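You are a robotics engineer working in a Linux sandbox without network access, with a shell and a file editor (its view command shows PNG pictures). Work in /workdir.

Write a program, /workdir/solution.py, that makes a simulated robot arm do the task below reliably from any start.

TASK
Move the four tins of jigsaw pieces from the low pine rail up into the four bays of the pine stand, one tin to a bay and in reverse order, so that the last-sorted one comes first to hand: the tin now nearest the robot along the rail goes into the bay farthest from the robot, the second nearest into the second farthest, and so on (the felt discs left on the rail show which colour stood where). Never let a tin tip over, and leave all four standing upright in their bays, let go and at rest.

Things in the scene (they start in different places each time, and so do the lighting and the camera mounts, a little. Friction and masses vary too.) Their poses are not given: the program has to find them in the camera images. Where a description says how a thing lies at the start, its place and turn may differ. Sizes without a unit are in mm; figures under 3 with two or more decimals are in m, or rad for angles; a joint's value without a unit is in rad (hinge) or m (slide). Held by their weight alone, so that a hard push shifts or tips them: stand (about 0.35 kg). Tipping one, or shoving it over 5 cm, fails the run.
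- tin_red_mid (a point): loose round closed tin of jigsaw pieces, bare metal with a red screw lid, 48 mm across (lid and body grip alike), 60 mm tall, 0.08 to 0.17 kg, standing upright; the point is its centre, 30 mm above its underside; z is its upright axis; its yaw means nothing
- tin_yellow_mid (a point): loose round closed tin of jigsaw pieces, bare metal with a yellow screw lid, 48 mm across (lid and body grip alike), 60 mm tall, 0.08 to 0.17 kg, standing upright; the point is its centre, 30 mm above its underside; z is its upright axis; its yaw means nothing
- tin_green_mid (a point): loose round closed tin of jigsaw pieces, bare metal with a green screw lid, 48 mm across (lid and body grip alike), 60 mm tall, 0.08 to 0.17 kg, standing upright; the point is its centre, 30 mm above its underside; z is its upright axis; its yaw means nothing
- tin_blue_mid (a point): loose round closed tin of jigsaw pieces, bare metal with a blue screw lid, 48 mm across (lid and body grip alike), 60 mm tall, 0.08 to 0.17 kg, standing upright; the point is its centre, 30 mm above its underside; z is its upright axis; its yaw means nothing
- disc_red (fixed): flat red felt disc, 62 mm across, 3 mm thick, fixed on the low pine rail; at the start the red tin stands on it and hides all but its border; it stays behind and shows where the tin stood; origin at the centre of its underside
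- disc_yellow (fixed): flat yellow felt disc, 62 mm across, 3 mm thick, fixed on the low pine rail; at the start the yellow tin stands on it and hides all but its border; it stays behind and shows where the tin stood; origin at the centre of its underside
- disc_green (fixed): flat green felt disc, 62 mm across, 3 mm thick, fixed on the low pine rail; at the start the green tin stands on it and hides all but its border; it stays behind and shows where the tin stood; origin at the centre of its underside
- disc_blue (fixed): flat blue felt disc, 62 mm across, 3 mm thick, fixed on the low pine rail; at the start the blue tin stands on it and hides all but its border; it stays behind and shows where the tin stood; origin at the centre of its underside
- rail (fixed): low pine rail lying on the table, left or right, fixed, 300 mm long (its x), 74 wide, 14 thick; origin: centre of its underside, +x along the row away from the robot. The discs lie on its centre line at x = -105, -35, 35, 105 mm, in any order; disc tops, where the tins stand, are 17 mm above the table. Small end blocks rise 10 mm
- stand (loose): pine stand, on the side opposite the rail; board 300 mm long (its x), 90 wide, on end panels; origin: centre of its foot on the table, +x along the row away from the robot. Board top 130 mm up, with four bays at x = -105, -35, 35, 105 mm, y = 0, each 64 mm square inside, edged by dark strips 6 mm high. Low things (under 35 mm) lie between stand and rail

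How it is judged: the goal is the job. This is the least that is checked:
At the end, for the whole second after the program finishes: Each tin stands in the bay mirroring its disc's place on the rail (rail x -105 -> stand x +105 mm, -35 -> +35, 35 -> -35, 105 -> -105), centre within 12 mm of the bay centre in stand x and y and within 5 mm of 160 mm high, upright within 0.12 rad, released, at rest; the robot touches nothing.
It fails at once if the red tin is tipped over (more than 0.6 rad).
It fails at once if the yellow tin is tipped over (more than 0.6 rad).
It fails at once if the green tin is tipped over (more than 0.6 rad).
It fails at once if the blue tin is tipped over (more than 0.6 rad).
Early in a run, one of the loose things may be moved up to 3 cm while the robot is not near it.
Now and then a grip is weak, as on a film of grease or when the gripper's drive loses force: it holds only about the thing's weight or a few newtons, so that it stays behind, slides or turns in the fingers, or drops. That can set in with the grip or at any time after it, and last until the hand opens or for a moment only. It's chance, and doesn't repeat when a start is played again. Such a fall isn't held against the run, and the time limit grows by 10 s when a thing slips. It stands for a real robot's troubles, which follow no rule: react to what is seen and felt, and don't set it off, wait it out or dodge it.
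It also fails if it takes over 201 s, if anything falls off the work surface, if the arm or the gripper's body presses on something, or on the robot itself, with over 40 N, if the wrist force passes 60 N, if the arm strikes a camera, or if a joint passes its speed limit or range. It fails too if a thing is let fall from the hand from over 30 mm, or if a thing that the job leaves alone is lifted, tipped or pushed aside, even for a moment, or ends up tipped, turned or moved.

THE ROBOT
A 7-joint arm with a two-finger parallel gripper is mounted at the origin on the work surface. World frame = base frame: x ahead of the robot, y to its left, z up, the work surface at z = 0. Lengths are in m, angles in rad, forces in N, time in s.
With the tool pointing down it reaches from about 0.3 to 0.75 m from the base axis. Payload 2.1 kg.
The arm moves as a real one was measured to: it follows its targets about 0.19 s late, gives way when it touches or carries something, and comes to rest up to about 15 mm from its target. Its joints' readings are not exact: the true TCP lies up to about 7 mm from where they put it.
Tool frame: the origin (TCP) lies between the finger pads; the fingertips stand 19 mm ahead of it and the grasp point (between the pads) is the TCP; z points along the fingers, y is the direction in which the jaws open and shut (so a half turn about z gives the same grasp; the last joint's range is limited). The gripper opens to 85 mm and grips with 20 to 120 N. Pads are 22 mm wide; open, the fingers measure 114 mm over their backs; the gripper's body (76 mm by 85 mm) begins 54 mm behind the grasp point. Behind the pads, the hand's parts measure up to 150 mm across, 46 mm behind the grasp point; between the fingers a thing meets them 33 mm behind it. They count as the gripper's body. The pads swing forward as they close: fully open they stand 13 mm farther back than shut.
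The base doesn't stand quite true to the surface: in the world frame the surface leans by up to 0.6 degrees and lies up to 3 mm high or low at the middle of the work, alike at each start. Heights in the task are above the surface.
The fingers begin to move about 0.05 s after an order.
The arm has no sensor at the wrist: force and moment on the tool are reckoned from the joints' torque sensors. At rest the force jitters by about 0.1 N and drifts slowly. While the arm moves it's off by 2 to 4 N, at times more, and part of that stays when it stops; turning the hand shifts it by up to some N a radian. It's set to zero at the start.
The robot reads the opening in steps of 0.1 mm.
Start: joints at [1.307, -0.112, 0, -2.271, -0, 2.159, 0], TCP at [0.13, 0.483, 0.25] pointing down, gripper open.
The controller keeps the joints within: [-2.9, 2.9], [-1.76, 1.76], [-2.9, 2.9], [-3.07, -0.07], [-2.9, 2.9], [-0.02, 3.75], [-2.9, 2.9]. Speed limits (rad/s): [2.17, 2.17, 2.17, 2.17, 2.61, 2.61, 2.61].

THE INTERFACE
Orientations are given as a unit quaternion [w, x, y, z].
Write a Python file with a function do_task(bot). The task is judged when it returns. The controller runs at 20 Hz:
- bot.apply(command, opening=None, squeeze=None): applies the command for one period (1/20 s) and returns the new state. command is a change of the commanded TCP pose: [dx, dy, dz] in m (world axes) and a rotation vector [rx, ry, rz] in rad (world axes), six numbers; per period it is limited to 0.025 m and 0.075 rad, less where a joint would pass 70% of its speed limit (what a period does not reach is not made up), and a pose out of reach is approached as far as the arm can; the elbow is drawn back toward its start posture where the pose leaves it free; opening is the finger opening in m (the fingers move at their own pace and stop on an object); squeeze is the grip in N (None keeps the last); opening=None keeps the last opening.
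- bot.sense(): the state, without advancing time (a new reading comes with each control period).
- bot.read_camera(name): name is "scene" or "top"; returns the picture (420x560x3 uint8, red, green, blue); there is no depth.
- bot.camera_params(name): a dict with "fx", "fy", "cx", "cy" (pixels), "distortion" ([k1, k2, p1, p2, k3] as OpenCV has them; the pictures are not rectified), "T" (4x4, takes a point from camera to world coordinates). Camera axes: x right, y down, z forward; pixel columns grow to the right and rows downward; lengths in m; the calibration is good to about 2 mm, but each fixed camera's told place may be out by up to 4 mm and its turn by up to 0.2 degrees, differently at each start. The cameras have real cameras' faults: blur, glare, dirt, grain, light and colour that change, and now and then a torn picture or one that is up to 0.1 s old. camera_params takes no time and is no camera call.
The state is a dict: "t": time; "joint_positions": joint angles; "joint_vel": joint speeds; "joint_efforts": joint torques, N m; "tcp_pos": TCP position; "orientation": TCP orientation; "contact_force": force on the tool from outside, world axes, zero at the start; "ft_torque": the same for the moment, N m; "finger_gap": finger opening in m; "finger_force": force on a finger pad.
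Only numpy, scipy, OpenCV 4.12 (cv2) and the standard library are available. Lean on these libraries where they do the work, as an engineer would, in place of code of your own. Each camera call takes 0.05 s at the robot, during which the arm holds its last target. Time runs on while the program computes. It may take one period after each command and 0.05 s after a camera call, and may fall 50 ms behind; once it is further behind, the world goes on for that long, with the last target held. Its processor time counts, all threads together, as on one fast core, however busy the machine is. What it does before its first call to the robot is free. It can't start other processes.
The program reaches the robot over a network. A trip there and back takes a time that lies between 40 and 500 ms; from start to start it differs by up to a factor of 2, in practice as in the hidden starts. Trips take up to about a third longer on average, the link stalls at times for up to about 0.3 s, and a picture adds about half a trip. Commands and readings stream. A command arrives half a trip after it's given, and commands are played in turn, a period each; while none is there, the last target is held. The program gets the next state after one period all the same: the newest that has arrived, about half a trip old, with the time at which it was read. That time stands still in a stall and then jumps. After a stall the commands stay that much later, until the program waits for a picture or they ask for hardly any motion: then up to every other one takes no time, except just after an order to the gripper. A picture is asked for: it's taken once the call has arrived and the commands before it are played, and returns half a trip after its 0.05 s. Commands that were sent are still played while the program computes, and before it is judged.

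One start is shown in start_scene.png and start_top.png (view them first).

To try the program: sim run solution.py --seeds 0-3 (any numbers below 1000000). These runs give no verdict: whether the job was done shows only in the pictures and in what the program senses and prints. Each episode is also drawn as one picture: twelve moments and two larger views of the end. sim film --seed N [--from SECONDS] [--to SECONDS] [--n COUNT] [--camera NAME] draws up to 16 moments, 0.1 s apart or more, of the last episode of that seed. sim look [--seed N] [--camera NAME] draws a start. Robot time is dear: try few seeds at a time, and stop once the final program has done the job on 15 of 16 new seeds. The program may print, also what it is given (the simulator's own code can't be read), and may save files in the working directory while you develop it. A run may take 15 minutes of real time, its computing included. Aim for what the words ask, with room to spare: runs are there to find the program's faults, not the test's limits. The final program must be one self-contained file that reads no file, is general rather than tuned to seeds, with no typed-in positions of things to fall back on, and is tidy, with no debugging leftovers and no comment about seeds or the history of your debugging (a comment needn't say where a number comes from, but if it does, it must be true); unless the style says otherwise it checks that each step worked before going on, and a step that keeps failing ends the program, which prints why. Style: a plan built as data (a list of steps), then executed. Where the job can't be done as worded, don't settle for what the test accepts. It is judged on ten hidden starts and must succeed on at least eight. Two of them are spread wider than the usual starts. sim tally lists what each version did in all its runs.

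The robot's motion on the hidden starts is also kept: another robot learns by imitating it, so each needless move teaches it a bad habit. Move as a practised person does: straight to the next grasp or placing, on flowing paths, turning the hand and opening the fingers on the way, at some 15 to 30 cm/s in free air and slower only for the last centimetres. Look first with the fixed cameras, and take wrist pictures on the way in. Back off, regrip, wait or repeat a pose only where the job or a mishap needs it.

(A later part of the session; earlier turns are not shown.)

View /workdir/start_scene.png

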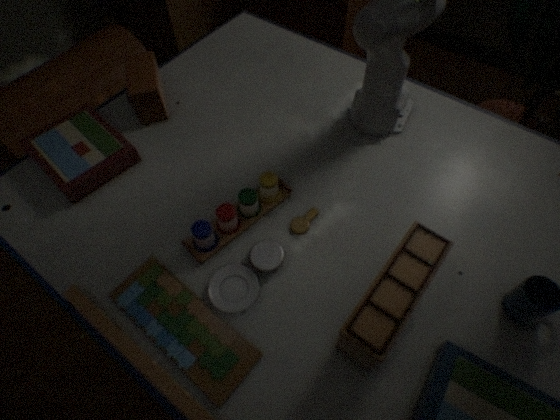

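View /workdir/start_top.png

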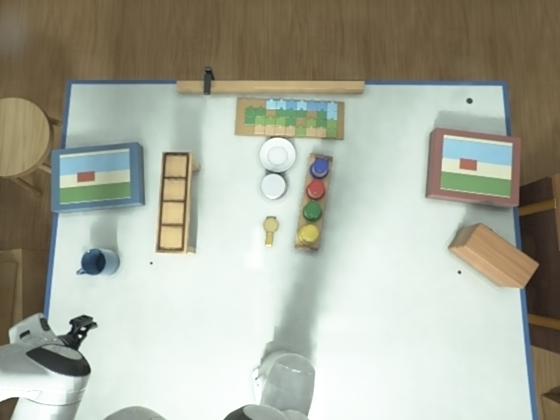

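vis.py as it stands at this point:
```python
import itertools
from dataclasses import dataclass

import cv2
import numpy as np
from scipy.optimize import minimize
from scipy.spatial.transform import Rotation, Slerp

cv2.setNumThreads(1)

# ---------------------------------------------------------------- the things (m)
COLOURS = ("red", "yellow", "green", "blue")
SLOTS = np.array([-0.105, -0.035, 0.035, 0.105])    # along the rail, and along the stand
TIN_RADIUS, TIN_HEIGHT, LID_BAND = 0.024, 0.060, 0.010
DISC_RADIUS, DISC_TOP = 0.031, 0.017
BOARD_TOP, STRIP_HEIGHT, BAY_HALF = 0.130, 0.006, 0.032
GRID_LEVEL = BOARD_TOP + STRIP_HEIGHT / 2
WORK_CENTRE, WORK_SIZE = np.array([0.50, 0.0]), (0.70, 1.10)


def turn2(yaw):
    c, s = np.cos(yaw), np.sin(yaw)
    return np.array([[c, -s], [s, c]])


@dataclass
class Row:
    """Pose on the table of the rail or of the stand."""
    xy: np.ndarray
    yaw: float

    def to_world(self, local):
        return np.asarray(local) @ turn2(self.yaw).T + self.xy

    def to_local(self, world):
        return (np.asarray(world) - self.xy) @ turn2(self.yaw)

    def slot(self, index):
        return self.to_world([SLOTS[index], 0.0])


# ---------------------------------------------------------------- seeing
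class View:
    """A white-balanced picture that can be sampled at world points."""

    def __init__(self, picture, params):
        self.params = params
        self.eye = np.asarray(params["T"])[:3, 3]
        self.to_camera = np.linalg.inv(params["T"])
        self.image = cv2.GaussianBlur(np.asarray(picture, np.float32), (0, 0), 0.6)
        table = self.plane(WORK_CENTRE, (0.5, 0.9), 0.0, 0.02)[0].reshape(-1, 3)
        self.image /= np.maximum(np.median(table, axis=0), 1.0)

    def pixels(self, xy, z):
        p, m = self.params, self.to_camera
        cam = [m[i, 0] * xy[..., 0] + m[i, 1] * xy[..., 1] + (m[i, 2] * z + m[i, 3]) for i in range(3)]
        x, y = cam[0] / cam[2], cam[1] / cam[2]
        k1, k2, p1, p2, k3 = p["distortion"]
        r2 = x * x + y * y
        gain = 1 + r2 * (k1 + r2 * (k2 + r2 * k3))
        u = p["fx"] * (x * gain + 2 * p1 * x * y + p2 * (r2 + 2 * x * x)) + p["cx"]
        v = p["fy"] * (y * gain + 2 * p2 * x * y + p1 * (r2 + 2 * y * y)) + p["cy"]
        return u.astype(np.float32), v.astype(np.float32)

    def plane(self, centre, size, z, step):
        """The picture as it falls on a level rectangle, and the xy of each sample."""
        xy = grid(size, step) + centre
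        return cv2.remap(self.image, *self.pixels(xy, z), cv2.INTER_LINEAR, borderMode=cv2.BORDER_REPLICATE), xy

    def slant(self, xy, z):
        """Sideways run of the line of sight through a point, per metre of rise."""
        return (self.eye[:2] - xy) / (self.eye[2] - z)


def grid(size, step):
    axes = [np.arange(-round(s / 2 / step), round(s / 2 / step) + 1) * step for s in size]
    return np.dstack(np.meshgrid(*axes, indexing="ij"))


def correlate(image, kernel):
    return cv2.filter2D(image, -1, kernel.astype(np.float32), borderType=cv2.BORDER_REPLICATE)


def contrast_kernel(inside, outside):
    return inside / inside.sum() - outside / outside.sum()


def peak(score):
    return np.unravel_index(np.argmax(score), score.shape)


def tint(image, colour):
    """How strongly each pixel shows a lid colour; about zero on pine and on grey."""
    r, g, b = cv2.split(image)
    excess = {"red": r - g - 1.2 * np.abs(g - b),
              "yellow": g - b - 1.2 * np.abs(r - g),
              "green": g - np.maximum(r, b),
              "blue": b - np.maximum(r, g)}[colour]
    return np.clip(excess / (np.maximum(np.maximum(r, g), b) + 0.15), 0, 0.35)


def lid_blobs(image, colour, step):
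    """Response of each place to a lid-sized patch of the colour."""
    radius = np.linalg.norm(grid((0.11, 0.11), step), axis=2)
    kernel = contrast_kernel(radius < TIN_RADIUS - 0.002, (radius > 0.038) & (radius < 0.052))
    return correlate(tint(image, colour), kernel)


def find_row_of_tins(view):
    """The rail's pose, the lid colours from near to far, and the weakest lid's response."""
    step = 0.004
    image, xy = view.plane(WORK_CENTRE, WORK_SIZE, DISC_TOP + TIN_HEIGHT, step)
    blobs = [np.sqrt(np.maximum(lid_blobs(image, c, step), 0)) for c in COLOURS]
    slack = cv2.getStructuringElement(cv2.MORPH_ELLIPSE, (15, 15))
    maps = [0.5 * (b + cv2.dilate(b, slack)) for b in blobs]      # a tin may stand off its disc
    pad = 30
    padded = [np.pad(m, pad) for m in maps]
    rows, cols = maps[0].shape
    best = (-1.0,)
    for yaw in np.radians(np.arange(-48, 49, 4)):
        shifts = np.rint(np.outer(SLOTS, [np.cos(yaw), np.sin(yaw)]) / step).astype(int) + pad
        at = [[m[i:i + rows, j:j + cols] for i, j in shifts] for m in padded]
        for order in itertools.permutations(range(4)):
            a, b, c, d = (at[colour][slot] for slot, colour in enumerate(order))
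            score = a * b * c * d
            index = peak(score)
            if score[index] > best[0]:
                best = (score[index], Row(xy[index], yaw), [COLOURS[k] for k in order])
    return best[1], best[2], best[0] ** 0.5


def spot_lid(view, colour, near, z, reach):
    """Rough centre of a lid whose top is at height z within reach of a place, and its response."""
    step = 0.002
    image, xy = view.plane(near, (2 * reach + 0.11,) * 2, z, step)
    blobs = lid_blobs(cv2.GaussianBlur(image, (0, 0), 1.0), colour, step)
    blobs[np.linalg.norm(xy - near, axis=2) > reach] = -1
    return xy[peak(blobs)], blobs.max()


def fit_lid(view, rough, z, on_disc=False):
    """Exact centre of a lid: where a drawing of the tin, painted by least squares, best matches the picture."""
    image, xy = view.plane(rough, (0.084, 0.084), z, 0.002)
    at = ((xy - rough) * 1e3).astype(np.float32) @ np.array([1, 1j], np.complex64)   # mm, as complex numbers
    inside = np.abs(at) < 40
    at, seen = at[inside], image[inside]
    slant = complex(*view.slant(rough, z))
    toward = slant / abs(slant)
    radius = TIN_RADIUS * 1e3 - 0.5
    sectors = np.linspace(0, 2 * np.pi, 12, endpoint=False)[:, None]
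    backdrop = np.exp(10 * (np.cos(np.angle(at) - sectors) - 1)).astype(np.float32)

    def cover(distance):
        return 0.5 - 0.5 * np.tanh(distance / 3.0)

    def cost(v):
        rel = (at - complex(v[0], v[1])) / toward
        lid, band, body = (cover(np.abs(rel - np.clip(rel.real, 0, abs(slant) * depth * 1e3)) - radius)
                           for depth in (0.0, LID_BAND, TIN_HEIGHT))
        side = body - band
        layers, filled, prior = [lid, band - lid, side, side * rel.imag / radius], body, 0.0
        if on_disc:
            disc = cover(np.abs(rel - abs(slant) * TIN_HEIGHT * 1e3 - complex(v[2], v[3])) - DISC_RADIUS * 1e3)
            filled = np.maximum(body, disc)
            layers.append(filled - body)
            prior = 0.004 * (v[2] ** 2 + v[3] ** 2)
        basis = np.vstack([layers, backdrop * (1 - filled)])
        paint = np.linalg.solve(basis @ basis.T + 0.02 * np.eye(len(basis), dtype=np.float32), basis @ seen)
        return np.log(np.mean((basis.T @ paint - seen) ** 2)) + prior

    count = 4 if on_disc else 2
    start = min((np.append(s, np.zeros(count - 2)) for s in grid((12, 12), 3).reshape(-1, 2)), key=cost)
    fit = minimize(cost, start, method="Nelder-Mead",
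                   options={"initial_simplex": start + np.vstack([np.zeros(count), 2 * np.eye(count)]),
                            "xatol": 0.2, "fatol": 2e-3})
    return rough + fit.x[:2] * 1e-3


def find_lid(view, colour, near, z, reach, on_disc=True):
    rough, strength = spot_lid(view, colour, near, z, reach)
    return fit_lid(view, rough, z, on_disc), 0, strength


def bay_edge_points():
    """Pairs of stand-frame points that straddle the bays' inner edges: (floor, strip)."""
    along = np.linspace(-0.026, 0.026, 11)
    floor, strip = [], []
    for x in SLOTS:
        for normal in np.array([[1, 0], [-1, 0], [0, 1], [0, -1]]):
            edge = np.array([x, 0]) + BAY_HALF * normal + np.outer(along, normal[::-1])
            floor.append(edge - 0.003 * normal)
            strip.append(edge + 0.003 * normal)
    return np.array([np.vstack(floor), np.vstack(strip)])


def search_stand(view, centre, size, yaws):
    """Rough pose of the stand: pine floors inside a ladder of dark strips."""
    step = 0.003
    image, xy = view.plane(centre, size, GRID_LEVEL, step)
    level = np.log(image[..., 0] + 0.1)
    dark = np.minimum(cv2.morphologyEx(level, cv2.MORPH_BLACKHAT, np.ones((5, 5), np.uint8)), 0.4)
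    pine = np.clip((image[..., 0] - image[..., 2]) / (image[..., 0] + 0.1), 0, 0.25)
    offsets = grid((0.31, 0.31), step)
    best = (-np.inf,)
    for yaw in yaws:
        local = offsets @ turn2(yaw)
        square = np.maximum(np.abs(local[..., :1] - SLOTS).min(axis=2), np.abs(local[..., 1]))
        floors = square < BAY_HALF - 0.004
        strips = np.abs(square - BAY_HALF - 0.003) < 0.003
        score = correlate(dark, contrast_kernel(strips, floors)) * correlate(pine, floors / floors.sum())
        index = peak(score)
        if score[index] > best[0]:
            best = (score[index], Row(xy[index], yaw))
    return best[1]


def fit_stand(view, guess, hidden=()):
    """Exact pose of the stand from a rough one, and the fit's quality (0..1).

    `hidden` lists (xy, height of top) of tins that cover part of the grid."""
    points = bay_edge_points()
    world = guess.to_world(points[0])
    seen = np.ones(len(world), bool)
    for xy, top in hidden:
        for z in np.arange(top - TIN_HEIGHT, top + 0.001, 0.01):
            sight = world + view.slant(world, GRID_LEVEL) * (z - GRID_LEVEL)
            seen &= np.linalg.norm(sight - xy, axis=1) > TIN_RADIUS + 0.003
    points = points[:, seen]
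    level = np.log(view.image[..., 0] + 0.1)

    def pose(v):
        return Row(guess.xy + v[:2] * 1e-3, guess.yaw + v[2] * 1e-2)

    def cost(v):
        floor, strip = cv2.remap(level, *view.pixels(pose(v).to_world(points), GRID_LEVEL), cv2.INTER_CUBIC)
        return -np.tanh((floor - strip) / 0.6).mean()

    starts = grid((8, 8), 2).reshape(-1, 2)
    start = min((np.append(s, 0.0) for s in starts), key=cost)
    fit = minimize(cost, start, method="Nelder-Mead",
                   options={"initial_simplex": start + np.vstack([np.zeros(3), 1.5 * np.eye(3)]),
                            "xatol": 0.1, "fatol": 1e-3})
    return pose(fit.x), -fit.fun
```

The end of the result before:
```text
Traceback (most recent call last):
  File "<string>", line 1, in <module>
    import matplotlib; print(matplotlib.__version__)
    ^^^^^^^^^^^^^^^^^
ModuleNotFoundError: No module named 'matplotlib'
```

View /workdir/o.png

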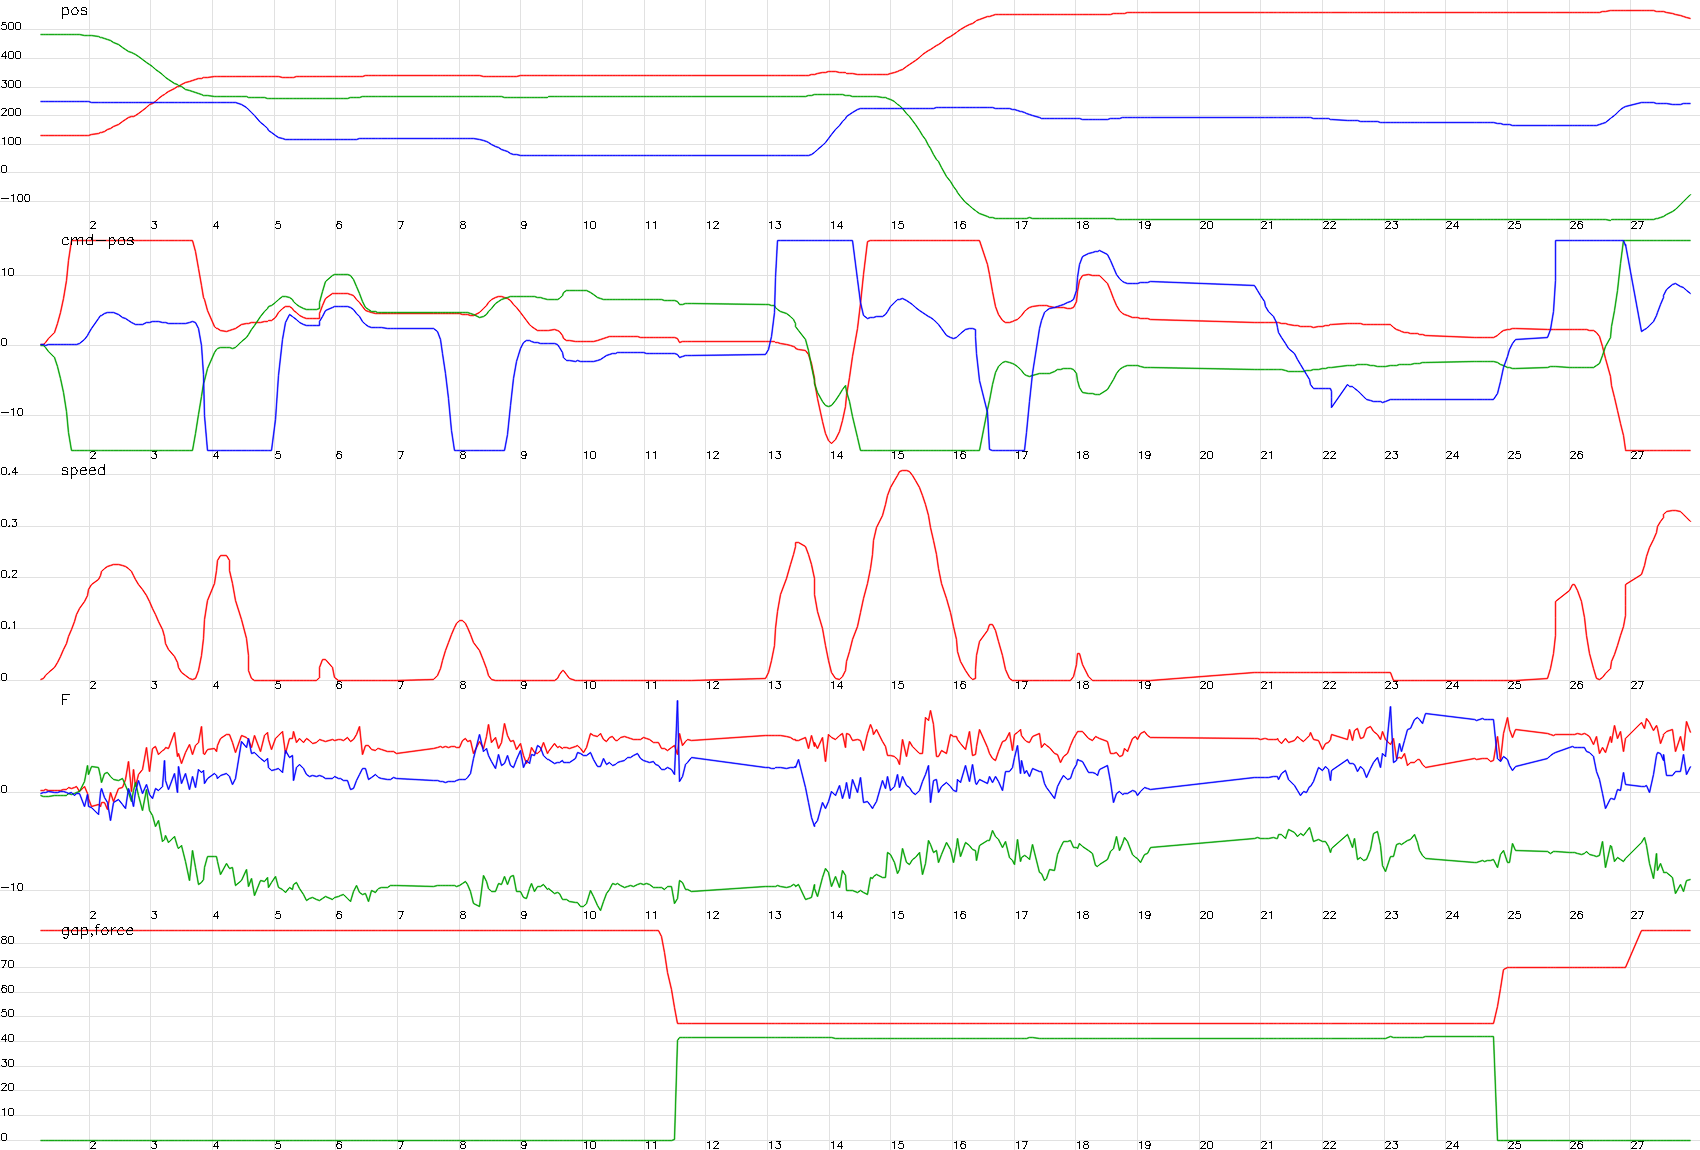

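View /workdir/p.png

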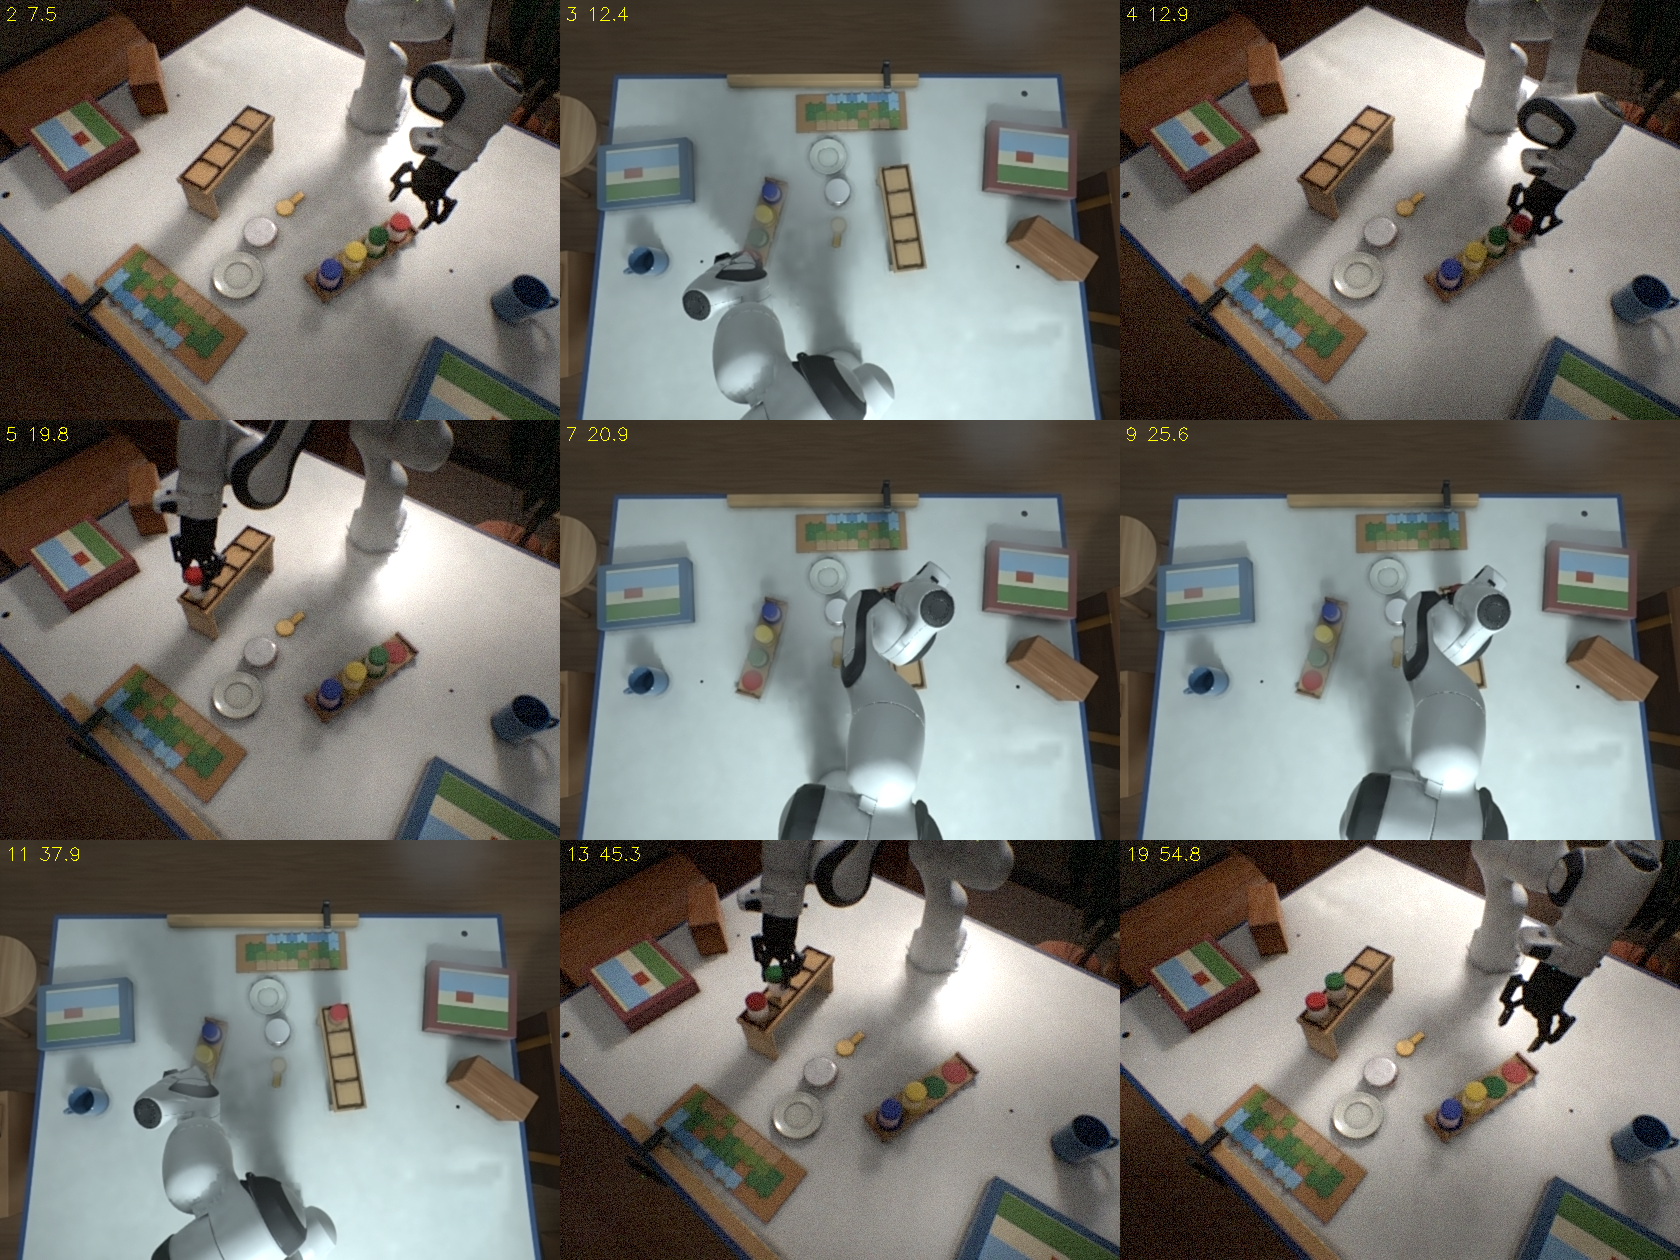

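```bash
cd /workdir; cat > t4.py <<'E'
from vis import *
import pickle
np.set_printoptions(precision=1,suppress=True,linewidth=200)
L=pickle.load(open('data/r53910.pkl','rb'));P=L['pics'];V=[View(im,L['p'][n]) for n,im,s,k in P]
st,_=fit_stand(V[0],search_stand(V[0],WORK_CENTRE,WORK_SIZE,np.radians(np.arange(-45,46,3))))
s2,_=fit_stand(V[1],search_stand(V[1],st.xy,(.36,.26),[st.yaw]));o=[]
for i,c,b in((5,'red',3),(6,'red',3),(8,'red',3),(11,'red',3),(19,'red',3),(13,'green',2),(14,'green',2),(16,'green',2),(18,'green',2),(19,'green',2)):
    s=P[i][2];held=i not in(11,18,19);z=.19+(s['tcp_pos'][2]-.1752)*held;S=st if P[i][0]=='top' else s2
    r,q=spot_lid(V[i],c,S.slot(b),z,.03);a=fit_lid(V[i],r,z);f,fq=fit_stand(V[i],S,[(a,z)]+[(S.slot(3),.19)])
    print(i,P[i][0],c,round(q,2),'lid-bay',(a-S.slot(b))*1e3,'stand',(f.xy-S.xy)*1e3,round(fq,2),'tcp-bay',(s['tcp_pos'][:2]-st.slot(b))*1e3*held,round(z,4))
    im=V[i].plane(a,(.16,.16),z,.0005)[0];im=(im*230/np.percentile(im,97)).clip(0,255).astype('uint8')[...,::-1].copy()
    for t in range(0,360,15): cv2.circle(im,(int(160.5+48*np.cos(np.radians(t))),int(160.5+48*np.sin(np.radians(t)))),1,(255,255,255),-1)
    o.append(im)
cv2.imwrite('o.png',np.vstack([np.hstack(o[:5]),np.hstack(o[5:])]))
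E
python3 t4.py
```

View /workdir/o.png

```text
5 scene red 0.32 lid-bay [ 13.6 -18.6] stand [ 0.4 -0.1] 0.39 tcp-bay [  4.9 -17.1] 0.2067
6 scene red 0.34 lid-bay [ 13.8 -19. ] stand [ 0.8 -1.4] 0.4 tcp-bay [  5. -17.] 0.2067
8 scene red 0.32 lid-bay [ 16.1 -19.4] stand [ 1.4 -1.7] 0.32 tcp-bay [  7.1 -18.2] 0.1901
11 top red 0.35 lid-bay [ 11.7 -23. ] stand [ 2.2 -4.3] 0.28 tcp-bay [-0.  0.] 0.19
19 scene red 0.34 lid-bay [ 12.3 -14.8] stand [ 1.7 -1.8] 0.35 tcp-bay [-0.  0.] 0.19
13 scene green 0.28 lid-bay [ 11.2 -21.3] stand [1.1 0.2] 0.39 tcp-bay [  2.9 -16.9] 0.2091
14 scene green 0.28 lid-bay [ 11.2 -21.3] stand [ 1.4 -1.1] 0.4 tcp-bay [  2.8 -17. ] 0.2091
16 scene green 0.29 lid-bay [ 16.2 -22. ] stand [ 1.7 -2.4] 0.29 tcp-bay [  8.3 -17.7] 0.1901
18 top green 0.22 lid-bay [ 13.2 -22.9] stand [ 2.1 -4.1] 0.26 tcp-bay [-0.  0.] 0.19
19 scene green 0.26 lid-bay [ 10.8 -15.3] stand [ 1.4 -1.9] 0.37 tcp-bay [-0.  0.] 0.19
```

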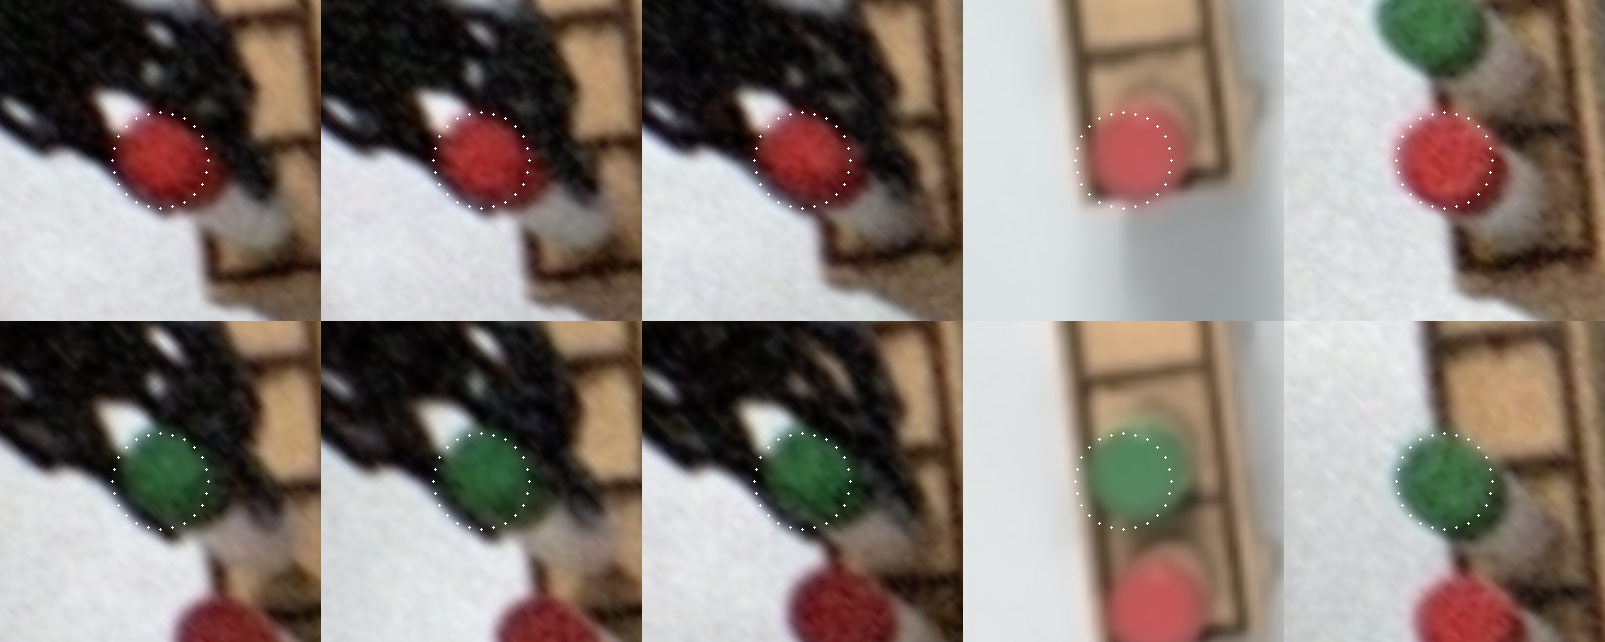

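```bash
cd /workdir; python3 - <<'E'
s=open('vis.py').read()
s=s.replace('''def find_lid(view, colour, near, z, reach, on_disc=True):
    rough, strength = spot_lid(view, colour, near, z, reach)
    return fit_lid(view, rough, z, on_disc), 0, strength
''','''def find_lid(view, colour, near, z, reach, on_disc=False):
    """Centre of a lid whose top is at height z within reach of a place, or None."""
    rough, response = spot_lid(view, colour, near, z, reach)
    return fit_lid(view, rough, z, on_disc) if response > FAINTEST_LID else None
''')
s=s.replace("WORK_CENTRE, WORK_SIZE =","FAINTEST_LID = 0.04\nWORK_CENTRE, WORK_SIZE =")
s=s.replace("at, seen = at[inside], image[inside]","at, seen = at[inside], image[inside]\n    seen = seen - 0.6 * seen.mean(axis=1, keepdims=True)      # hue counts for more than brightness")
s+='''

def track_stand(view, last, hidden=()):
    """The stand's pose near where it was last, and the fit's quality."""
    stay = fit_stand(view, last, hidden)
    rough = search_stand(view, last.xy, (0.42, 0.30), last.yaw + np.radians([-9, -6, -3, 0, 3, 6, 9]), 0.045)
    if np.linalg.norm(rough.xy - stay[0].xy) < 0.003 and abs(rough.yaw - stay[0].yaw) < 0.04:
        return stay
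    return max(stay, fit_stand(view, rough, hidden), key=lambda fit: fit[1])
'''
s=s.replace("def search_stand(view, centre, size, yaws):","def search_stand(view, centre, size, yaws, reach=np.inf):")
s=s.replace("floors / floors.sum())\n","floors / floors.sum())\n        score[np.linalg.norm(xy - centre, axis=2) > reach] = -1\n")
open('vis.py','w').write(s)
E
cat > act.py <<'E'


# ---------------------------------------------------------------- moving
PERIOD = 0.05
CRUISE, ACCELERATION, TURN_RATE = 0.28, 0.7, 0.8
CARRY_HEIGHT = 0.265
OPEN, SQUEEZE = 0.085, 40.0
GRASP_DEPTH = 0.016         # of the TCP below the lid's top
HOVER = 0.024               # of a tin's underside above the board
UP = np.array([0.0, 0.0, 1.0])


class Mishap(Exception):
    """A step did not work."""


def hand_pose(yaw, lean):
    """Jaws across the direction `yaw`, fingers pointing down and by `lean` along it."""
    return Rotation.from_euler("ZYX", [yaw, -lean, np.pi])


def lean_for(*places):
    """Leaning the hand back uncovers the lid for the scene camera; near the base the elbow forbids it."""
    return np.interp(min(np.linalg.norm(p[:2]) for p in places), [0.32, 0.41], [0.0, np.radians(20)])


def bezier(points, count=40):
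    t = np.linspace(0, 1, count)[:, None]
    a, b, c = np.asarray(points, float)
    return (1 - t) ** 2 * a + 2 * t * (1 - t) * b + t ** 2 * c


def arch(start, end, rise, drop):
    """Path that leaves straight up for `rise`, crosses at carrying height and comes straight down for `drop`."""
    span = np.linalg.norm(end[:2] - start[:2])
    top = max(start[2] + rise, end[2] + drop) + min(span, 0.03)
    if span > 0.06:
        top = max(top, CARRY_HEIGHT)
    top = max(min(top, CARRY_HEIGHT), start[2], end[2])
    sides = []
    for z, straight in ((start[2], rise), (end[2], drop)):
        bend = min(z + straight, top)
        width = min(0.5, max(0.08, 1.1 * (top - bend)) / max(span, 1e-6))
        sides.append(np.vstack([[0, z], bezier([[0, bend], [0, top], [width, top]])]))
    way_down = sides[1][::-1] * [-1, 1] + [1, 0]
    share, z = np.vstack([sides[0], np.linspace(sides[0][-1], way_down[0], 40), way_down]).T
    middle = (start[:2] + end[:2]) / 2
    radius = np.linalg.norm(middle)
    wanted = min(0.45, (np.linalg.norm(start[:2]) + np.linalg.norm(end[:2])) / 2)
    bulge = middle / radius * max(0.0, wanted - radius)       # swing round the base, not past it
    xy = start[:2] + np.outer(share, end[:2] - start[:2]) + np.outer(4 * share * (1 - share), bulge)
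    return np.column_stack([xy, z])


def timed(path, turn, speed):
    """Points one period apart along a path, and the share of a turn (rad) to be done by each."""
    run = np.r_[0, np.cumsum(np.linalg.norm(np.diff(path, axis=0), axis=1))]
    s = np.linspace(0, max(run[-1], 1e-4), 300)
    points = np.column_stack([np.interp(s, run, c) for c in path.T])
    margin = min(0.04, 0.15 * s[-1])
    u = np.clip((s - margin) / (s[-1] - 2 * margin), 0, 1)
    share = u * u * (3 - 2 * u)
    bend = np.linalg.norm(np.gradient(np.gradient(points, s, axis=0), s, axis=0), axis=1)
    limit = np.minimum.reduce([
        np.full_like(s, speed),
        np.sqrt(ACCELERATION / (uniform_filter1d(bend, 9) + 1e-6)),
        TURN_RATE / (turn * np.gradient(share, s) + 1e-6),
        0.06 + 3.0 * s,                                       # gentle while among the tins
        0.03 + 2.2 * (s[-1] - s)])
    limit[[0, -1]] = 0
    v = np.sqrt(np.min(limit ** 2 + 2 * ACCELERATION * np.abs(s[:, None] - s), axis=1))
    t = np.r_[0, np.cumsum(2 * np.diff(s) / (v[1:] + v[:-1]))]
    ticks = np.linspace(0, t[-1], int(np.ceil(t[-1] / PERIOD)) + 1)[1:]
    return np.column_stack([np.interp(ticks, t, c) for c in points.T]), np.interp(ticks, t, share)


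class Arm:
    """Streams poses to the robot and trims out the arm's sideways resting error."""

    def __init__(self, bot):
        self.bot = bot
        self.state = bot.sense()
        self.lag = 11               # periods from an order until its effect is read back
        self.holding = False
        self.resync()

    @property
    def pos(self):
        return np.asarray(self.state["tcp_pos"])

    @property
    def rot(self):
        return Rotation.from_quat(self.state["orientation"], scalar_first=True)

    @property
    def lift_force(self):
        return np.median(self.forces[-3:])

    def resync(self):
        """Take the present pose for the commanded one."""
        self.goal, self.goal_rot, self.trim = self.pos, self.rot, np.zeros(3)
        self.goals, self.sent = [self.goal] * 40, [self.goal] * 40
        self.forces = [self.state["contact_force"][2]] * 10

    def look(self, name):
        picture = self.bot.read_camera(name)
        self.state = self.bot.sense()
        self.goals += [self.goal] * self.lag
        self.sent += [self.sent[-1]] * self.lag
        return View(picture, self.bot.camera_params(name))

    def tick(self, goal=None, rot=None, steer=False, **fingers):
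        """One control period."""
        goal = self.goal if goal is None else goal
        rot = self.goal_rot if rot is None else rot
        command = np.r_[goal + self.trim - self.sent[-1], (rot * self.goal_rot.inv()).as_rotvec()]
        self.sent.append(goal + self.trim)
        self.goals.append(goal)
        self.goal, self.goal_rot = goal, rot
        before, self.state = self.state, self.bot.apply(command, **fingers)
        if self.state["t"] > before["t"]:
            self.forces.append(self.state["contact_force"][2])
            if steer:
                self.steer(before)
        if self.holding and self.state["finger_gap"] < 2 * TIN_RADIUS - 0.008:
            self.holding = False
            raise Mishap("the tin slipped out of the fingers")

    def steer(self, before):
        spread = np.ptp(self.goals[-self.lag - 2:-self.lag + 3], axis=0)
        speed = np.abs(self.pos - before["tcp_pos"]) / (self.state["t"] - before["t"])
        if spread[:2].max() < 0.001 and speed[:2].max() < 0.02 and speed[2] < 0.10:
            self.trim[:2] += 0.18 * ((self.sent[-self.lag] - self.pos)[:2] - self.trim[:2])

    def wait(self, seconds, **options):
        for _ in range(round(seconds / PERIOD)):
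            self.tick(**options)

    def follow(self, path, rot=None, trim=None, speed=CRUISE, opening=None):
        """Run along a path, turning the hand on the way. Returns False if something stops the descent."""
        start, turn = self.goal_rot, np.zeros(3) if rot is None else (rot * self.goal_rot.inv()).as_rotvec()
        retrim = np.zeros(3) if trim is None else trim - self.trim
        points, shares = timed(np.asarray(path), np.linalg.norm(turn), speed)
        for point, share, step in zip(points, shares, np.diff(shares, prepend=0)):
            self.trim += step * retrim
            self.tick(point, Rotation.from_rotvec(share * turn) * start, steer=share > 0.9,
                      opening=opening if share > 0 else None)
            if np.linalg.norm(np.array(self.sent[-40:]) - self.pos, axis=1).min() > 0.04:
                self.wait(1.0)
                self.resync()
                raise Mishap("the arm left its path")
            if self.lift_force - np.median(self.forces[-25:]) > 9:
                self.halt()
                return False
        return True

    def line(self, end, **options):
        return self.follow([self.goal, end], **options)

    def halt(self):
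        """Take back the orders that are still under way, so that the arm stays where it is."""
        for point in np.linspace(self.goal, self.pos, max(3, int(np.linalg.norm(self.goal - self.pos) / 0.012)))[1:]:
            self.tick(point)

    def settle(self, tolerance):
        """Wait until the TCP is over its goal."""
        for count in range(40):
            self.tick(steer=True)
            if count >= self.lag - 2 and np.linalg.norm((self.goal - self.pos)[:2]) < tolerance:
                break

    def press_down(self, expected, shift):
        """Lower the hand, moving sideways by `shift` first, until the load touches; then ease off."""
        start, sag = self.goal, self.goal[2] - self.pos[2]
        free = np.median(self.forces[-10:])
        for count in itertools.count(1):
            left = self.goal[2] - sag - expected
            if left < -0.028:
                raise Mishap("nothing was felt under the tin")
            speed = min(0.008 * count, np.interp(left, [0.004, 0.016], [0.016, 0.045]))
            xy = start[:2] + shift * min(1.0, count / 5)
            self.tick(np.r_[xy, self.goal[2] - speed * PERIOD], steer=left > 0)
            if self.lift_force - free > 4.0:
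                break
        for z in np.linspace(self.goal[2], self.pos[2] + sag - 0.003, 4)[1:]:
            self.tick(np.r_[self.goal[:2], z])


# ---------------------------------------------------------------- the job
@dataclass
class Step:
    action: str
    colour: str = ""
    bay: int = -1


class Job:
    """What is known of the scene, and the actions that the plan's steps name."""

    def __init__(self, bot):
        self.arm = Arm(bot)
        self.placed = {}                    # colour -> bay
        self.trims = {}                     # the arm's trim as last found at each site
        self.aim_errors = []                # where tins truly were, less where the arm's readings put them
        self.board_errors = []              # the same for the height of the board
        self.fresh = False

    def survey(self):
        """Find rail, tins and stand in both cameras."""
        arm = self.arm
        top = arm.look("top")
        asked = arm.state["t"]
        scene = arm.look("scene")
        arm.lag = int(np.clip(round(((arm.state["t"] - asked - 0.05) / 1.5 + 0.22) / PERIOD), 6, 15))
        self.rail, self.order, response = find_row_of_tins(top)
        self.stand, quality = fit_stand(top, search_stand(top, WORK_CENTRE, WORK_SIZE, np.radians(np.arange(-44, 45, 4))))
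        print("survey", self.order, round(response, 2), round(quality, 2), arm.lag)  # DEV
        if response < 0.08 or quality < 0.25 or self.rail.xy[1] * self.stand.xy[1] > 0:
            raise Mishap("the rail and the stand were not both seen")
        z = DISC_TOP + TIN_HEIGHT
        self.lids, differences = {}, []
        for slot, colour in enumerate(self.order):
            xy = find_lid(top, colour, self.rail.slot(slot), z, 0.045, on_disc=True)
            if xy is None:
                raise Mishap(f"the {colour} tin was not seen")
            self.lids[colour] = np.r_[xy, z]
            other = find_lid(scene, colour, xy, z, 0.02, on_disc=True)
            if other is not None:
                differences.append(other - xy)
        # The two cameras disagree by a few mm; the truth is taken to lie halfway.
        self.rail_offset = np.median(differences, axis=0) if differences else np.zeros(2)
        seen, quality = track_stand(scene, self.stand)
        self.stand_offset = seen.xy - self.stand.xy if quality > 0.25 else self.rail_offset
        self.shift = (self.rail_offset + self.stand_offset) / 4
        print(" offsets", self.rail_offset * 1e3, self.stand_offset * 1e3, self.rail.xy * 1e3, self.stand.xy * 1e3)  # DEV

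    def tins_on_stand(self, offset=0.0):
        return [(self.stand.slot(bay) + offset, BOARD_TOP + TIN_HEIGHT) for bay in self.placed.values()]

    def review_stand(self, view):
        stand, quality = track_stand(view, self.stand, self.tins_on_stand())
        print("  stand moved", (stand.xy - self.stand.xy) * 1e3, round(np.degrees(stand.yaw - self.stand.yaw), 1), round(quality, 2))  # DEV
        if quality > 0.25:
            self.stand = stand
        for colour, bay in self.placed.items():
            xy = find_lid(view, colour, self.stand.slot(bay), BOARD_TOP + TIN_HEIGHT, 0.03)
            print("  placed", colour, None if xy is None else (self.stand.to_local(xy) - [SLOTS[bay], 0]) * 1e3)  # DEV

    def review_rail(self, view):
        for colour, lid in self.lids.items():
            if colour not in self.placed:
                xy = find_lid(view, colour, lid[:2], lid[2], 0.04, on_disc=True)
                if xy is not None:
                    if np.linalg.norm(xy - lid[:2]) > 0.004: print("  tin moved", colour, (xy - lid[:2]) * 1e3)  # DEV
                    lid[:2] = xy

    def pick(self, colour, bay):
        arm, lid = self.arm, self.lids[colour]
        rot = hand_pose(self.rail.yaw, lean_for(lid, self.stand.slot(bay)))
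        self.lean = lean_for(lid, self.stand.slot(bay))
        grasp = lid + np.r_[self.shift, -GRASP_DEPTH]
        if not self.fresh:
            arm.follow(arch(arm.goal, grasp + 0.06 * UP, 0.04, 0.015), rot, self.trims.get("rail"), opening=OPEN)
            view = arm.look("scene")
            xy = find_lid(view, colour, lid[:2] + self.rail_offset, lid[2], 0.04, on_disc=True)
            print("  first", None if xy is None else (xy - self.rail_offset - lid[:2]) * 1e3, (arm.goal - arm.pos) * 1e3)  # DEV
            if xy is not None and np.linalg.norm(xy - self.rail_offset - lid[:2]) > 0.005:
                lid[:2] = xy - self.rail_offset
                grasp = lid + np.r_[self.shift, -GRASP_DEPTH]
            arm.trim[:2] = (arm.sent[-1] - arm.pos)[:2]
            arrived = arm.follow(np.vstack([bezier([arm.goal, grasp + 0.06 * UP, grasp + 0.04 * UP]), grasp]))
        else:
            arrived = arm.follow(arch(arm.goal, grasp, 0.04, 0.07), rot, self.trims.get("rail"), opening=OPEN)
        self.fresh = False
        if not arrived:
            raise Mishap("a finger met something on the way down")
        arm.wait(0.15, steer=True)
        view = arm.look("top")
        miss = (arm.pos - grasp)[:2] @ turn2(self.rail.yaw)
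        print(f"  grasp t={arm.state['t']:.1f}", miss * 1e3, round((arm.pos - grasp)[2] * 1e3, 1), "trim", arm.trim * 1e3)  # DEV
        if abs(miss[0]) > 0.003 or abs(miss[1]) > 0.005:
            arm.settle(0.0025)
        if arm.pos[2] - grasp[2] > 0.010:
            raise Mishap("the hand did not get down to the tin")
        self.trims["rail"] = (arm.sent[-1] - arm.pos) * [1, 1, 0]
        arm.tick(opening=0.0, squeeze=SQUEEZE)
        self.review_stand(view)
        for _ in range(30):
            arm.tick()
            if arm.state["finger_force"] > SQUEEZE / 2:
                break
        gap, force = arm.state["finger_gap"], arm.state["finger_force"]
        print("  grip", gap, round(force, 1))  # DEV
        if abs(gap - 2 * TIN_RADIUS) > 0.004 or force < SQUEEZE / 2:
            raise Mishap(f"no firm grip (gap {gap * 1e3:.0f} mm, {force:.0f} N)")
        arm.holding = True
        # The jaws have centred the tin between them; along the pads it is where it was seen.
        offset = lid + np.r_[self.shift, 0] - arm.pos
        across = arm.rot.apply([0, 1, 0])
        offset -= across * (offset @ across)
        self.lid_in_hand = arm.rot.inv().apply(offset)
        self.foot_in_hand = arm.rot.inv().apply(offset - TIN_HEIGHT * UP)

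    def place(self, colour, bay):
        arm = self.arm
        rot = hand_pose(self.stand.yaw, self.lean)
        aim_error = np.mean(self.aim_errors, axis=0) if self.aim_errors else np.zeros(2)
        board = BOARD_TOP + (np.median(self.board_errors) if self.board_errors else 0.0)
        target = self.stand.slot(bay) + self.shift
        hover = np.r_[target - aim_error, board + HOVER] - rot.apply(self.foot_in_hand)
        arm.follow(arch(arm.goal, hover, 0.04, 0.025), rot, self.trims.get("stand"))
        arm.wait(0.25, steer=True)
        view = arm.look("scene")
        lid, foot = arm.pos + arm.rot.apply([self.lid_in_hand, self.foot_in_hand])
        z = lid[2] - board + BOARD_TOP
        guess = Row(self.stand.xy + self.stand_offset, self.stand.yaw)
        xy = find_lid(view, colour, lid[:2] + aim_error - self.shift + self.stand_offset, z, 0.03)
        seen, quality = track_stand(view, guess, self.tins_on_stand(self.stand_offset) + [(guess.slot(bay), z)])
        error = xy - self.stand_offset + self.shift - lid[:2]
        print(f"  hover t={arm.state['t']:.1f} rest", (arm.pos - hover) * 1e3, "aim err", error * 1e3, "stand", (seen.slot(bay) - guess.slot(bay)) * 1e3, round(quality, 2), "trim", arm.trim * 1e3)  # DEV
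        if quality > 0.25 and np.linalg.norm(seen.slot(bay) - guess.slot(bay)) > 0.005:
            self.stand = Row(seen.xy - self.stand_offset, seen.yaw)
            target = self.stand.slot(bay) + self.shift
        self.aim_errors.append(error)
        error = 0.5 * (error + np.mean(self.aim_errors, axis=0))
        shift = target - foot[:2] - error
        self.trims["stand"] = arm.trim = (arm.sent[-1] - arm.pos) * [1, 1, 0]
        arm.goal = np.r_[arm.pos[:2], arm.goal[2]]
        if np.linalg.norm(shift) > 0.004:
            arm.line(arm.goal + np.r_[shift, -0.006])
            arm.settle(0.002)
            shift = np.zeros(2)
        arm.press_down(board + arm.pos[2] - (arm.pos + arm.rot.apply(self.foot_in_hand))[2], shift)
        foot = arm.pos + arm.rot.apply(self.foot_in_hand)
        print(f"  touch t={arm.state['t']:.1f} z", round((foot[2] - BOARD_TOP) * 1e3, 1), "predicted", (foot[:2] + error - target) @ turn2(self.stand.yaw) * 1e3)  # DEV
        self.board_errors.append(foot[2] - BOARD_TOP)
        arm.holding = False
        arm.tick(opening=OPEN)
        self.placed[colour] = bay
        self.review_rail(arm.look("top"))
        self.fresh = True

    def finish(self, colour, bay):
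        arm = self.arm
        arm.follow(arch(arm.goal, np.r_[0.36, self.rail.xy[1] * 0.3, CARRY_HEIGHT], 0.04, 0.0), hand_pose(0, 0))
        self.review_stand(arm.look("top"))
        arm.look("scene")  # DEV


def do_task(bot):
    np.set_printoptions(precision=1, suppress=True)  # DEV
    job = Job(bot)
    job.survey()
    plan = [Step(action, colour, 3 - slot) for slot, colour in enumerate(job.order) for action in ("pick", "place")]
    plan.append(Step("finish"))
    for step in plan:
        print(step)  # DEV
        getattr(job, step.action)(step.colour, step.bay)
E
sed -i 's/^from scipy.optimize import minimize/from scipy.ndimage import uniform_filter1d\nfrom scipy.optimize import minimize/; s/import Rotation, Slerp/import Rotation/' vis.py
cat > t5.py <<'E'
exec(open('vis.py').read()+open('act.py').read())
for a,b,r,d in(((.13,.48,.25),(.31,-.29,.12),.04,.015),((.4,.15,.061),(.6,-.2,.198),.04,.025),((.6,-.2,.174),(.45,.2,.061),.04,.07),((.6,-.2,.1),(.6,-.2,.061),.04,.07)):
    p,s=timed(arch(np.array(a),np.array(b),r,d),.6,.28);v=np.linalg.norm(np.diff(p,axis=0),axis=1)*20
    print(len(p)/20,(v*100).round().astype(int).tolist());print((p[::5]*1e3).round().astype(int).tolist())
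E
python3 t5.py; cat vis.py act.py rec.py > x2.py; sim run x2.py --seeds 1-2
```

```text
4.65 [3, 8, 9, 7, 11, 13, 15, 18, 21, 24, 27, 28, 28, 28, 28, 28, 28, 28, 28, 28, 28, 28, 28, 28, 28, 28, 28, 28, 28, 28, 28, 28, 28, 28, 28, 28, 28, 28, 28, 28, 28, 28, 28, 28, 28, 28, 28, 28, 28, 28, 28, 28, 28, 28, 28, 28, 28, 28, 28, 28, 28, 28, 28, 28, 28, 28, 28, 28, 28, 28, 26, 24, 21, 19, 17, 15, 14, 12, 11, 10, 9, 8, 7, 6, 6, 5, 5, 4, 3, 2, 2, 2]
[[130, 480, 252], [137, 477, 265], [178, 456, 265], [237, 420, 265], [292, 377, 265], [340, 327, 265], [379, 269, 265], [406, 205, 265], [420, 137, 265], [423, 68, 265], [416, -1, 265], [401, -69, 265], [380, -136, 264], [355, -199, 252], [328, -255, 221], [314, -283, 179], [310, -289, 149], [310, -290, 131], [310, -290, 122]]
3.1 [4, 7, 9, 10, 12, 14, 16, 18, 21, 24, 27, 28, 28, 28, 28, 28, 28, 28, 28, 28, 28, 28, 28, 28, 28, 28, 28, 28, 28, 28, 28, 28, 28, 28, 28, 28, 28, 28, 28, 27, 24, 22, 20, 18, 16, 14, 13, 11, 10, 9, 8, 7, 7, 6, 5, 5, 4, 4, 3, 2, 2]
[[400, 150, 62], [400, 150, 83], [401, 149, 130], [411, 131, 195], [435, 88, 242], [468, 31, 262], [502, -29, 265], [536, -89, 265], [571, -149, 264], [594, -189, 250], [600, -200, 224], [600, -200, 208], [600, -200, 199]]
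3.4 [4, 7, 9, 10, 12, 14, 16, 18, 18, 17, 17, 17, 19, 22, 25, 28, 28, 28, 28, 28, 28, 28, 28, 28, 28, 28, 28, 28, 28, 28, 28, 28, 28, 28, 28, 28, 28, 28, 28, 27, 26, 26, 27, 28, 28, 27, 24, 22, 20, 18, 16, 14, 13, 11, 10, 9, 8, 7, 7, 6, 5, 5, 4, 4, 3, 2, 2]
[[600, -200, 175], [600, -200, 196], [598, -195, 237], [584, -156, 262], [559, -92, 265], [535, -27, 265], [511, 38, 265], [486, 103, 261], [464, 162, 235], [452, 195, 179], [450, 200, 124], [450, 200, 92], [450, 200, 73], [450, 200, 63]]
1.7 [5, 8, 9, 10, 12, 13, 10, 7, 4, 2, 6, 8, 8, 7, 7, 7, 7, 8, 8, 9, 10, 10, 9, 8, 7, 6, 6, 5, 5, 4, 4, 3, 2]
[[600, -200, 101], [600, -200, 123], [600, -200, 139], [600, -200, 121], [600, -200, 101], [600, -200, 78], [600, -200, 65]]
seed 1: ran (61.84 s, 0.54 s of it while the program computed)
  peaks (forces smoothed over 0.04 s; joint_speed as a share of its limit): {'wrist_N': 10.11, 'joint_speed': 0.43}
  printed:
    survey ['yellow', 'red', 'blue', 'green'] 0.26 0.52 10
     offsets [ 3.7 -4.3] [ 4.2 -5.5] [ 476. -324.] [491.4 136.6]
    Step(action='pick', colour='yellow', bay=3)
      first [1.3 1. ] [ 3.8 -8.1  0.5]
      grasp t=8.4 [ 0.2 -1.6] -0.0 trim [ 3.7 -9.3  0. ]
      stand moved [23.  -9.8] 0.5 0.52
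      grip 0.047264 42.1
    Step(action='place', colour='yellow', bay=3)
      hover t=13.6 rest [-3.3 -6.5 -5. ] aim err [8.4 2.9] stand [-0.7 -2.1] 0.48 trim [ 6.7 -3.3  0. ]
      touch t=17.4 z 2.0 predicted [-0.4 -1. ]
    Step(action='pick', colour='red', bay=2)
      grasp t=22.4 [-1.  -0.1] 0.0 trim [ 4.3 -8.3  0. ]
      stand moved [0.5 0.3] 0.3 0.48
      placed yellow [-5.3  4.1]
      grip 0.047264 42.1
    Step(action='place', colour='red', bay=2)
      hover t=27.4 rest [-1.8 -5.4 -4.7] aim err [-4.7 -0.4] stand [-0.4 -1.4] 0.45 trim [ 7.1 -1.9  0. ]
      touch t=30.8 z -3.2 predicted [7.9 1.7]
    Step(action='pick', colour='blue', bay=1)
      grasp t=35.6 [ 0.5 -1.1] -0.1 trim [ 6.2 -7.9  0. ]
      stand moved [-0.1  0.5] 0.3 0.46
      placed yellow [-4.2  2.7]
      placed red [9.1 9.3]
      grip 0.047264 42.0
    Step(action='place', colour='blue', bay=1)
      hover t=40.6 rest [ 2.5 -9.2 -2.6] aim err [ 0.2 -0.1] stand [-0.1 -1.7] 0.51 trim [ 6.  -5.9  0. ]
      touch t=44.0 z -3.9 predicted [8.5 0.8]
    Step(action='pick', colour='green', bay=0)
      grasp t=48.8 [ 0.9 -0.3] -0.4 trim [ 7.1 -6.7  0. ]
      stand moved [-0.   0.6] -0.0 0.41
      placed yellow [-4.1  2.4]
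      placed red [9.1 8.8]
      placed blue [7.7 7.3]
      grip 0.047488 35.0
    Step(action='place', colour='green', bay=0)
      hover t=53.7 rest [ 1.3 -2.6 -4.1] aim err [ 3.8 -8.6] stand [ 0.6 -2.7] 0.56 trim [ 5.9 -0.   0. ]
      touch t=56.4 z -6.3 predicted [ 4.3 -0.6]
    Step(action='finish', colour='', bay=-1)
      stand moved [-0.3  0.2] -0.5 0.37
      placed yellow [-4.2  2.8]
      placed red [9.3 9.2]
      placed blue [7.9 6.9]
      placed green [ 4.3 10.4]
    saved 4378
seed 2: ran (31.19 s, 0.42 s of it while the program computed)
  peaks (forces smoothed over 0.04 s; joint_speed as a share of its limit): {'wrist_N': 5.72, 'joint_speed': 0.39}
  printed:
    survey ['green', 'red', 'blue', 'yellow'] 0.29 0.56 8
     offsets [-5.3  2.4] [-7.   4.8] [536. 144.] [ 563.9 -261.4]
    Step(action='pick', colour='green', bay=3)
      first [-0.1 -2. ] [ 5.   3.5 -0.5]
      grasp t=6.5 [ 3.1 -0.9] -0.2 trim [7.9 4.  0. ]
      stand moved [15.1 10.1] 0.1 0.55
      grip 0.047152 42.0
    Step(action='place', colour='green', bay=3)
      hover t=13.2 rest [-3.6  6.  -3.7] aim err [ 5.  11.5] stand [ 0.3 -0. ] 0.53 trim [ 5.7 -1.5  0. ]
      touch t=15.2 z 11.6 predicted [ 5.3 -0.7]
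    Step(action='pick', colour='red', bay=2)
      grasp t=19.9 [-5.7 -3.1] 0.5 trim [2.6 4.5 0. ]
      stand moved [ 0.2 -0.1] -0.1 0.54
      placed green [ 3.7 -7.5]
      grip 0.047152 41.9
    Step(action='place', colour='red', bay=2)
      hover t=24.9 rest [-1.1  3.7 -5.3] aim err [10.4 -2.4] stand [-0.9 -0.7] 0.53 trim [ 7.8 -1.9  0. ]
    Traceback (most recent call last):
      File "/workdir/x2.py", line 629, in do_task
        _inner(B())
        ~~~~~~^^^^^
      File "/workdir/x2.py", line 615, in do_task
        getattr(job, step.action)(step.colour, step.bay)
        ~~~~~~~~~~~~~~~~~~~~~~~~~^^^^^^^^^^^^^^^^^^^^^^^
      File "/workdir/x2.py", line 590, in place
        arm.press_down(board + arm.pos[2] - (arm.pos + arm.rot.apply(self.foot_in_hand))[2], shift)
        ~~~~~~~~~~~~~~^^^^^^^^^^^^^^^^^^^^^^^^^^^^^^^^^^^^^^^^^^^^^^^^^^^^^^^^^^^^^^^^^^^^^^^^^^^^^
      File "/workdir/x2.py", line 436, in press_down
        raise Mishap("nothing was felt under the tin")
    program.Mishap: nothing was felt under the tin
    
    saved 1244
seed 1 drawn, picture: /workdir/pics/film_16_1.png
seed 2 drawn, picture: /workdir/pics/film_16_2.png
2 run
```

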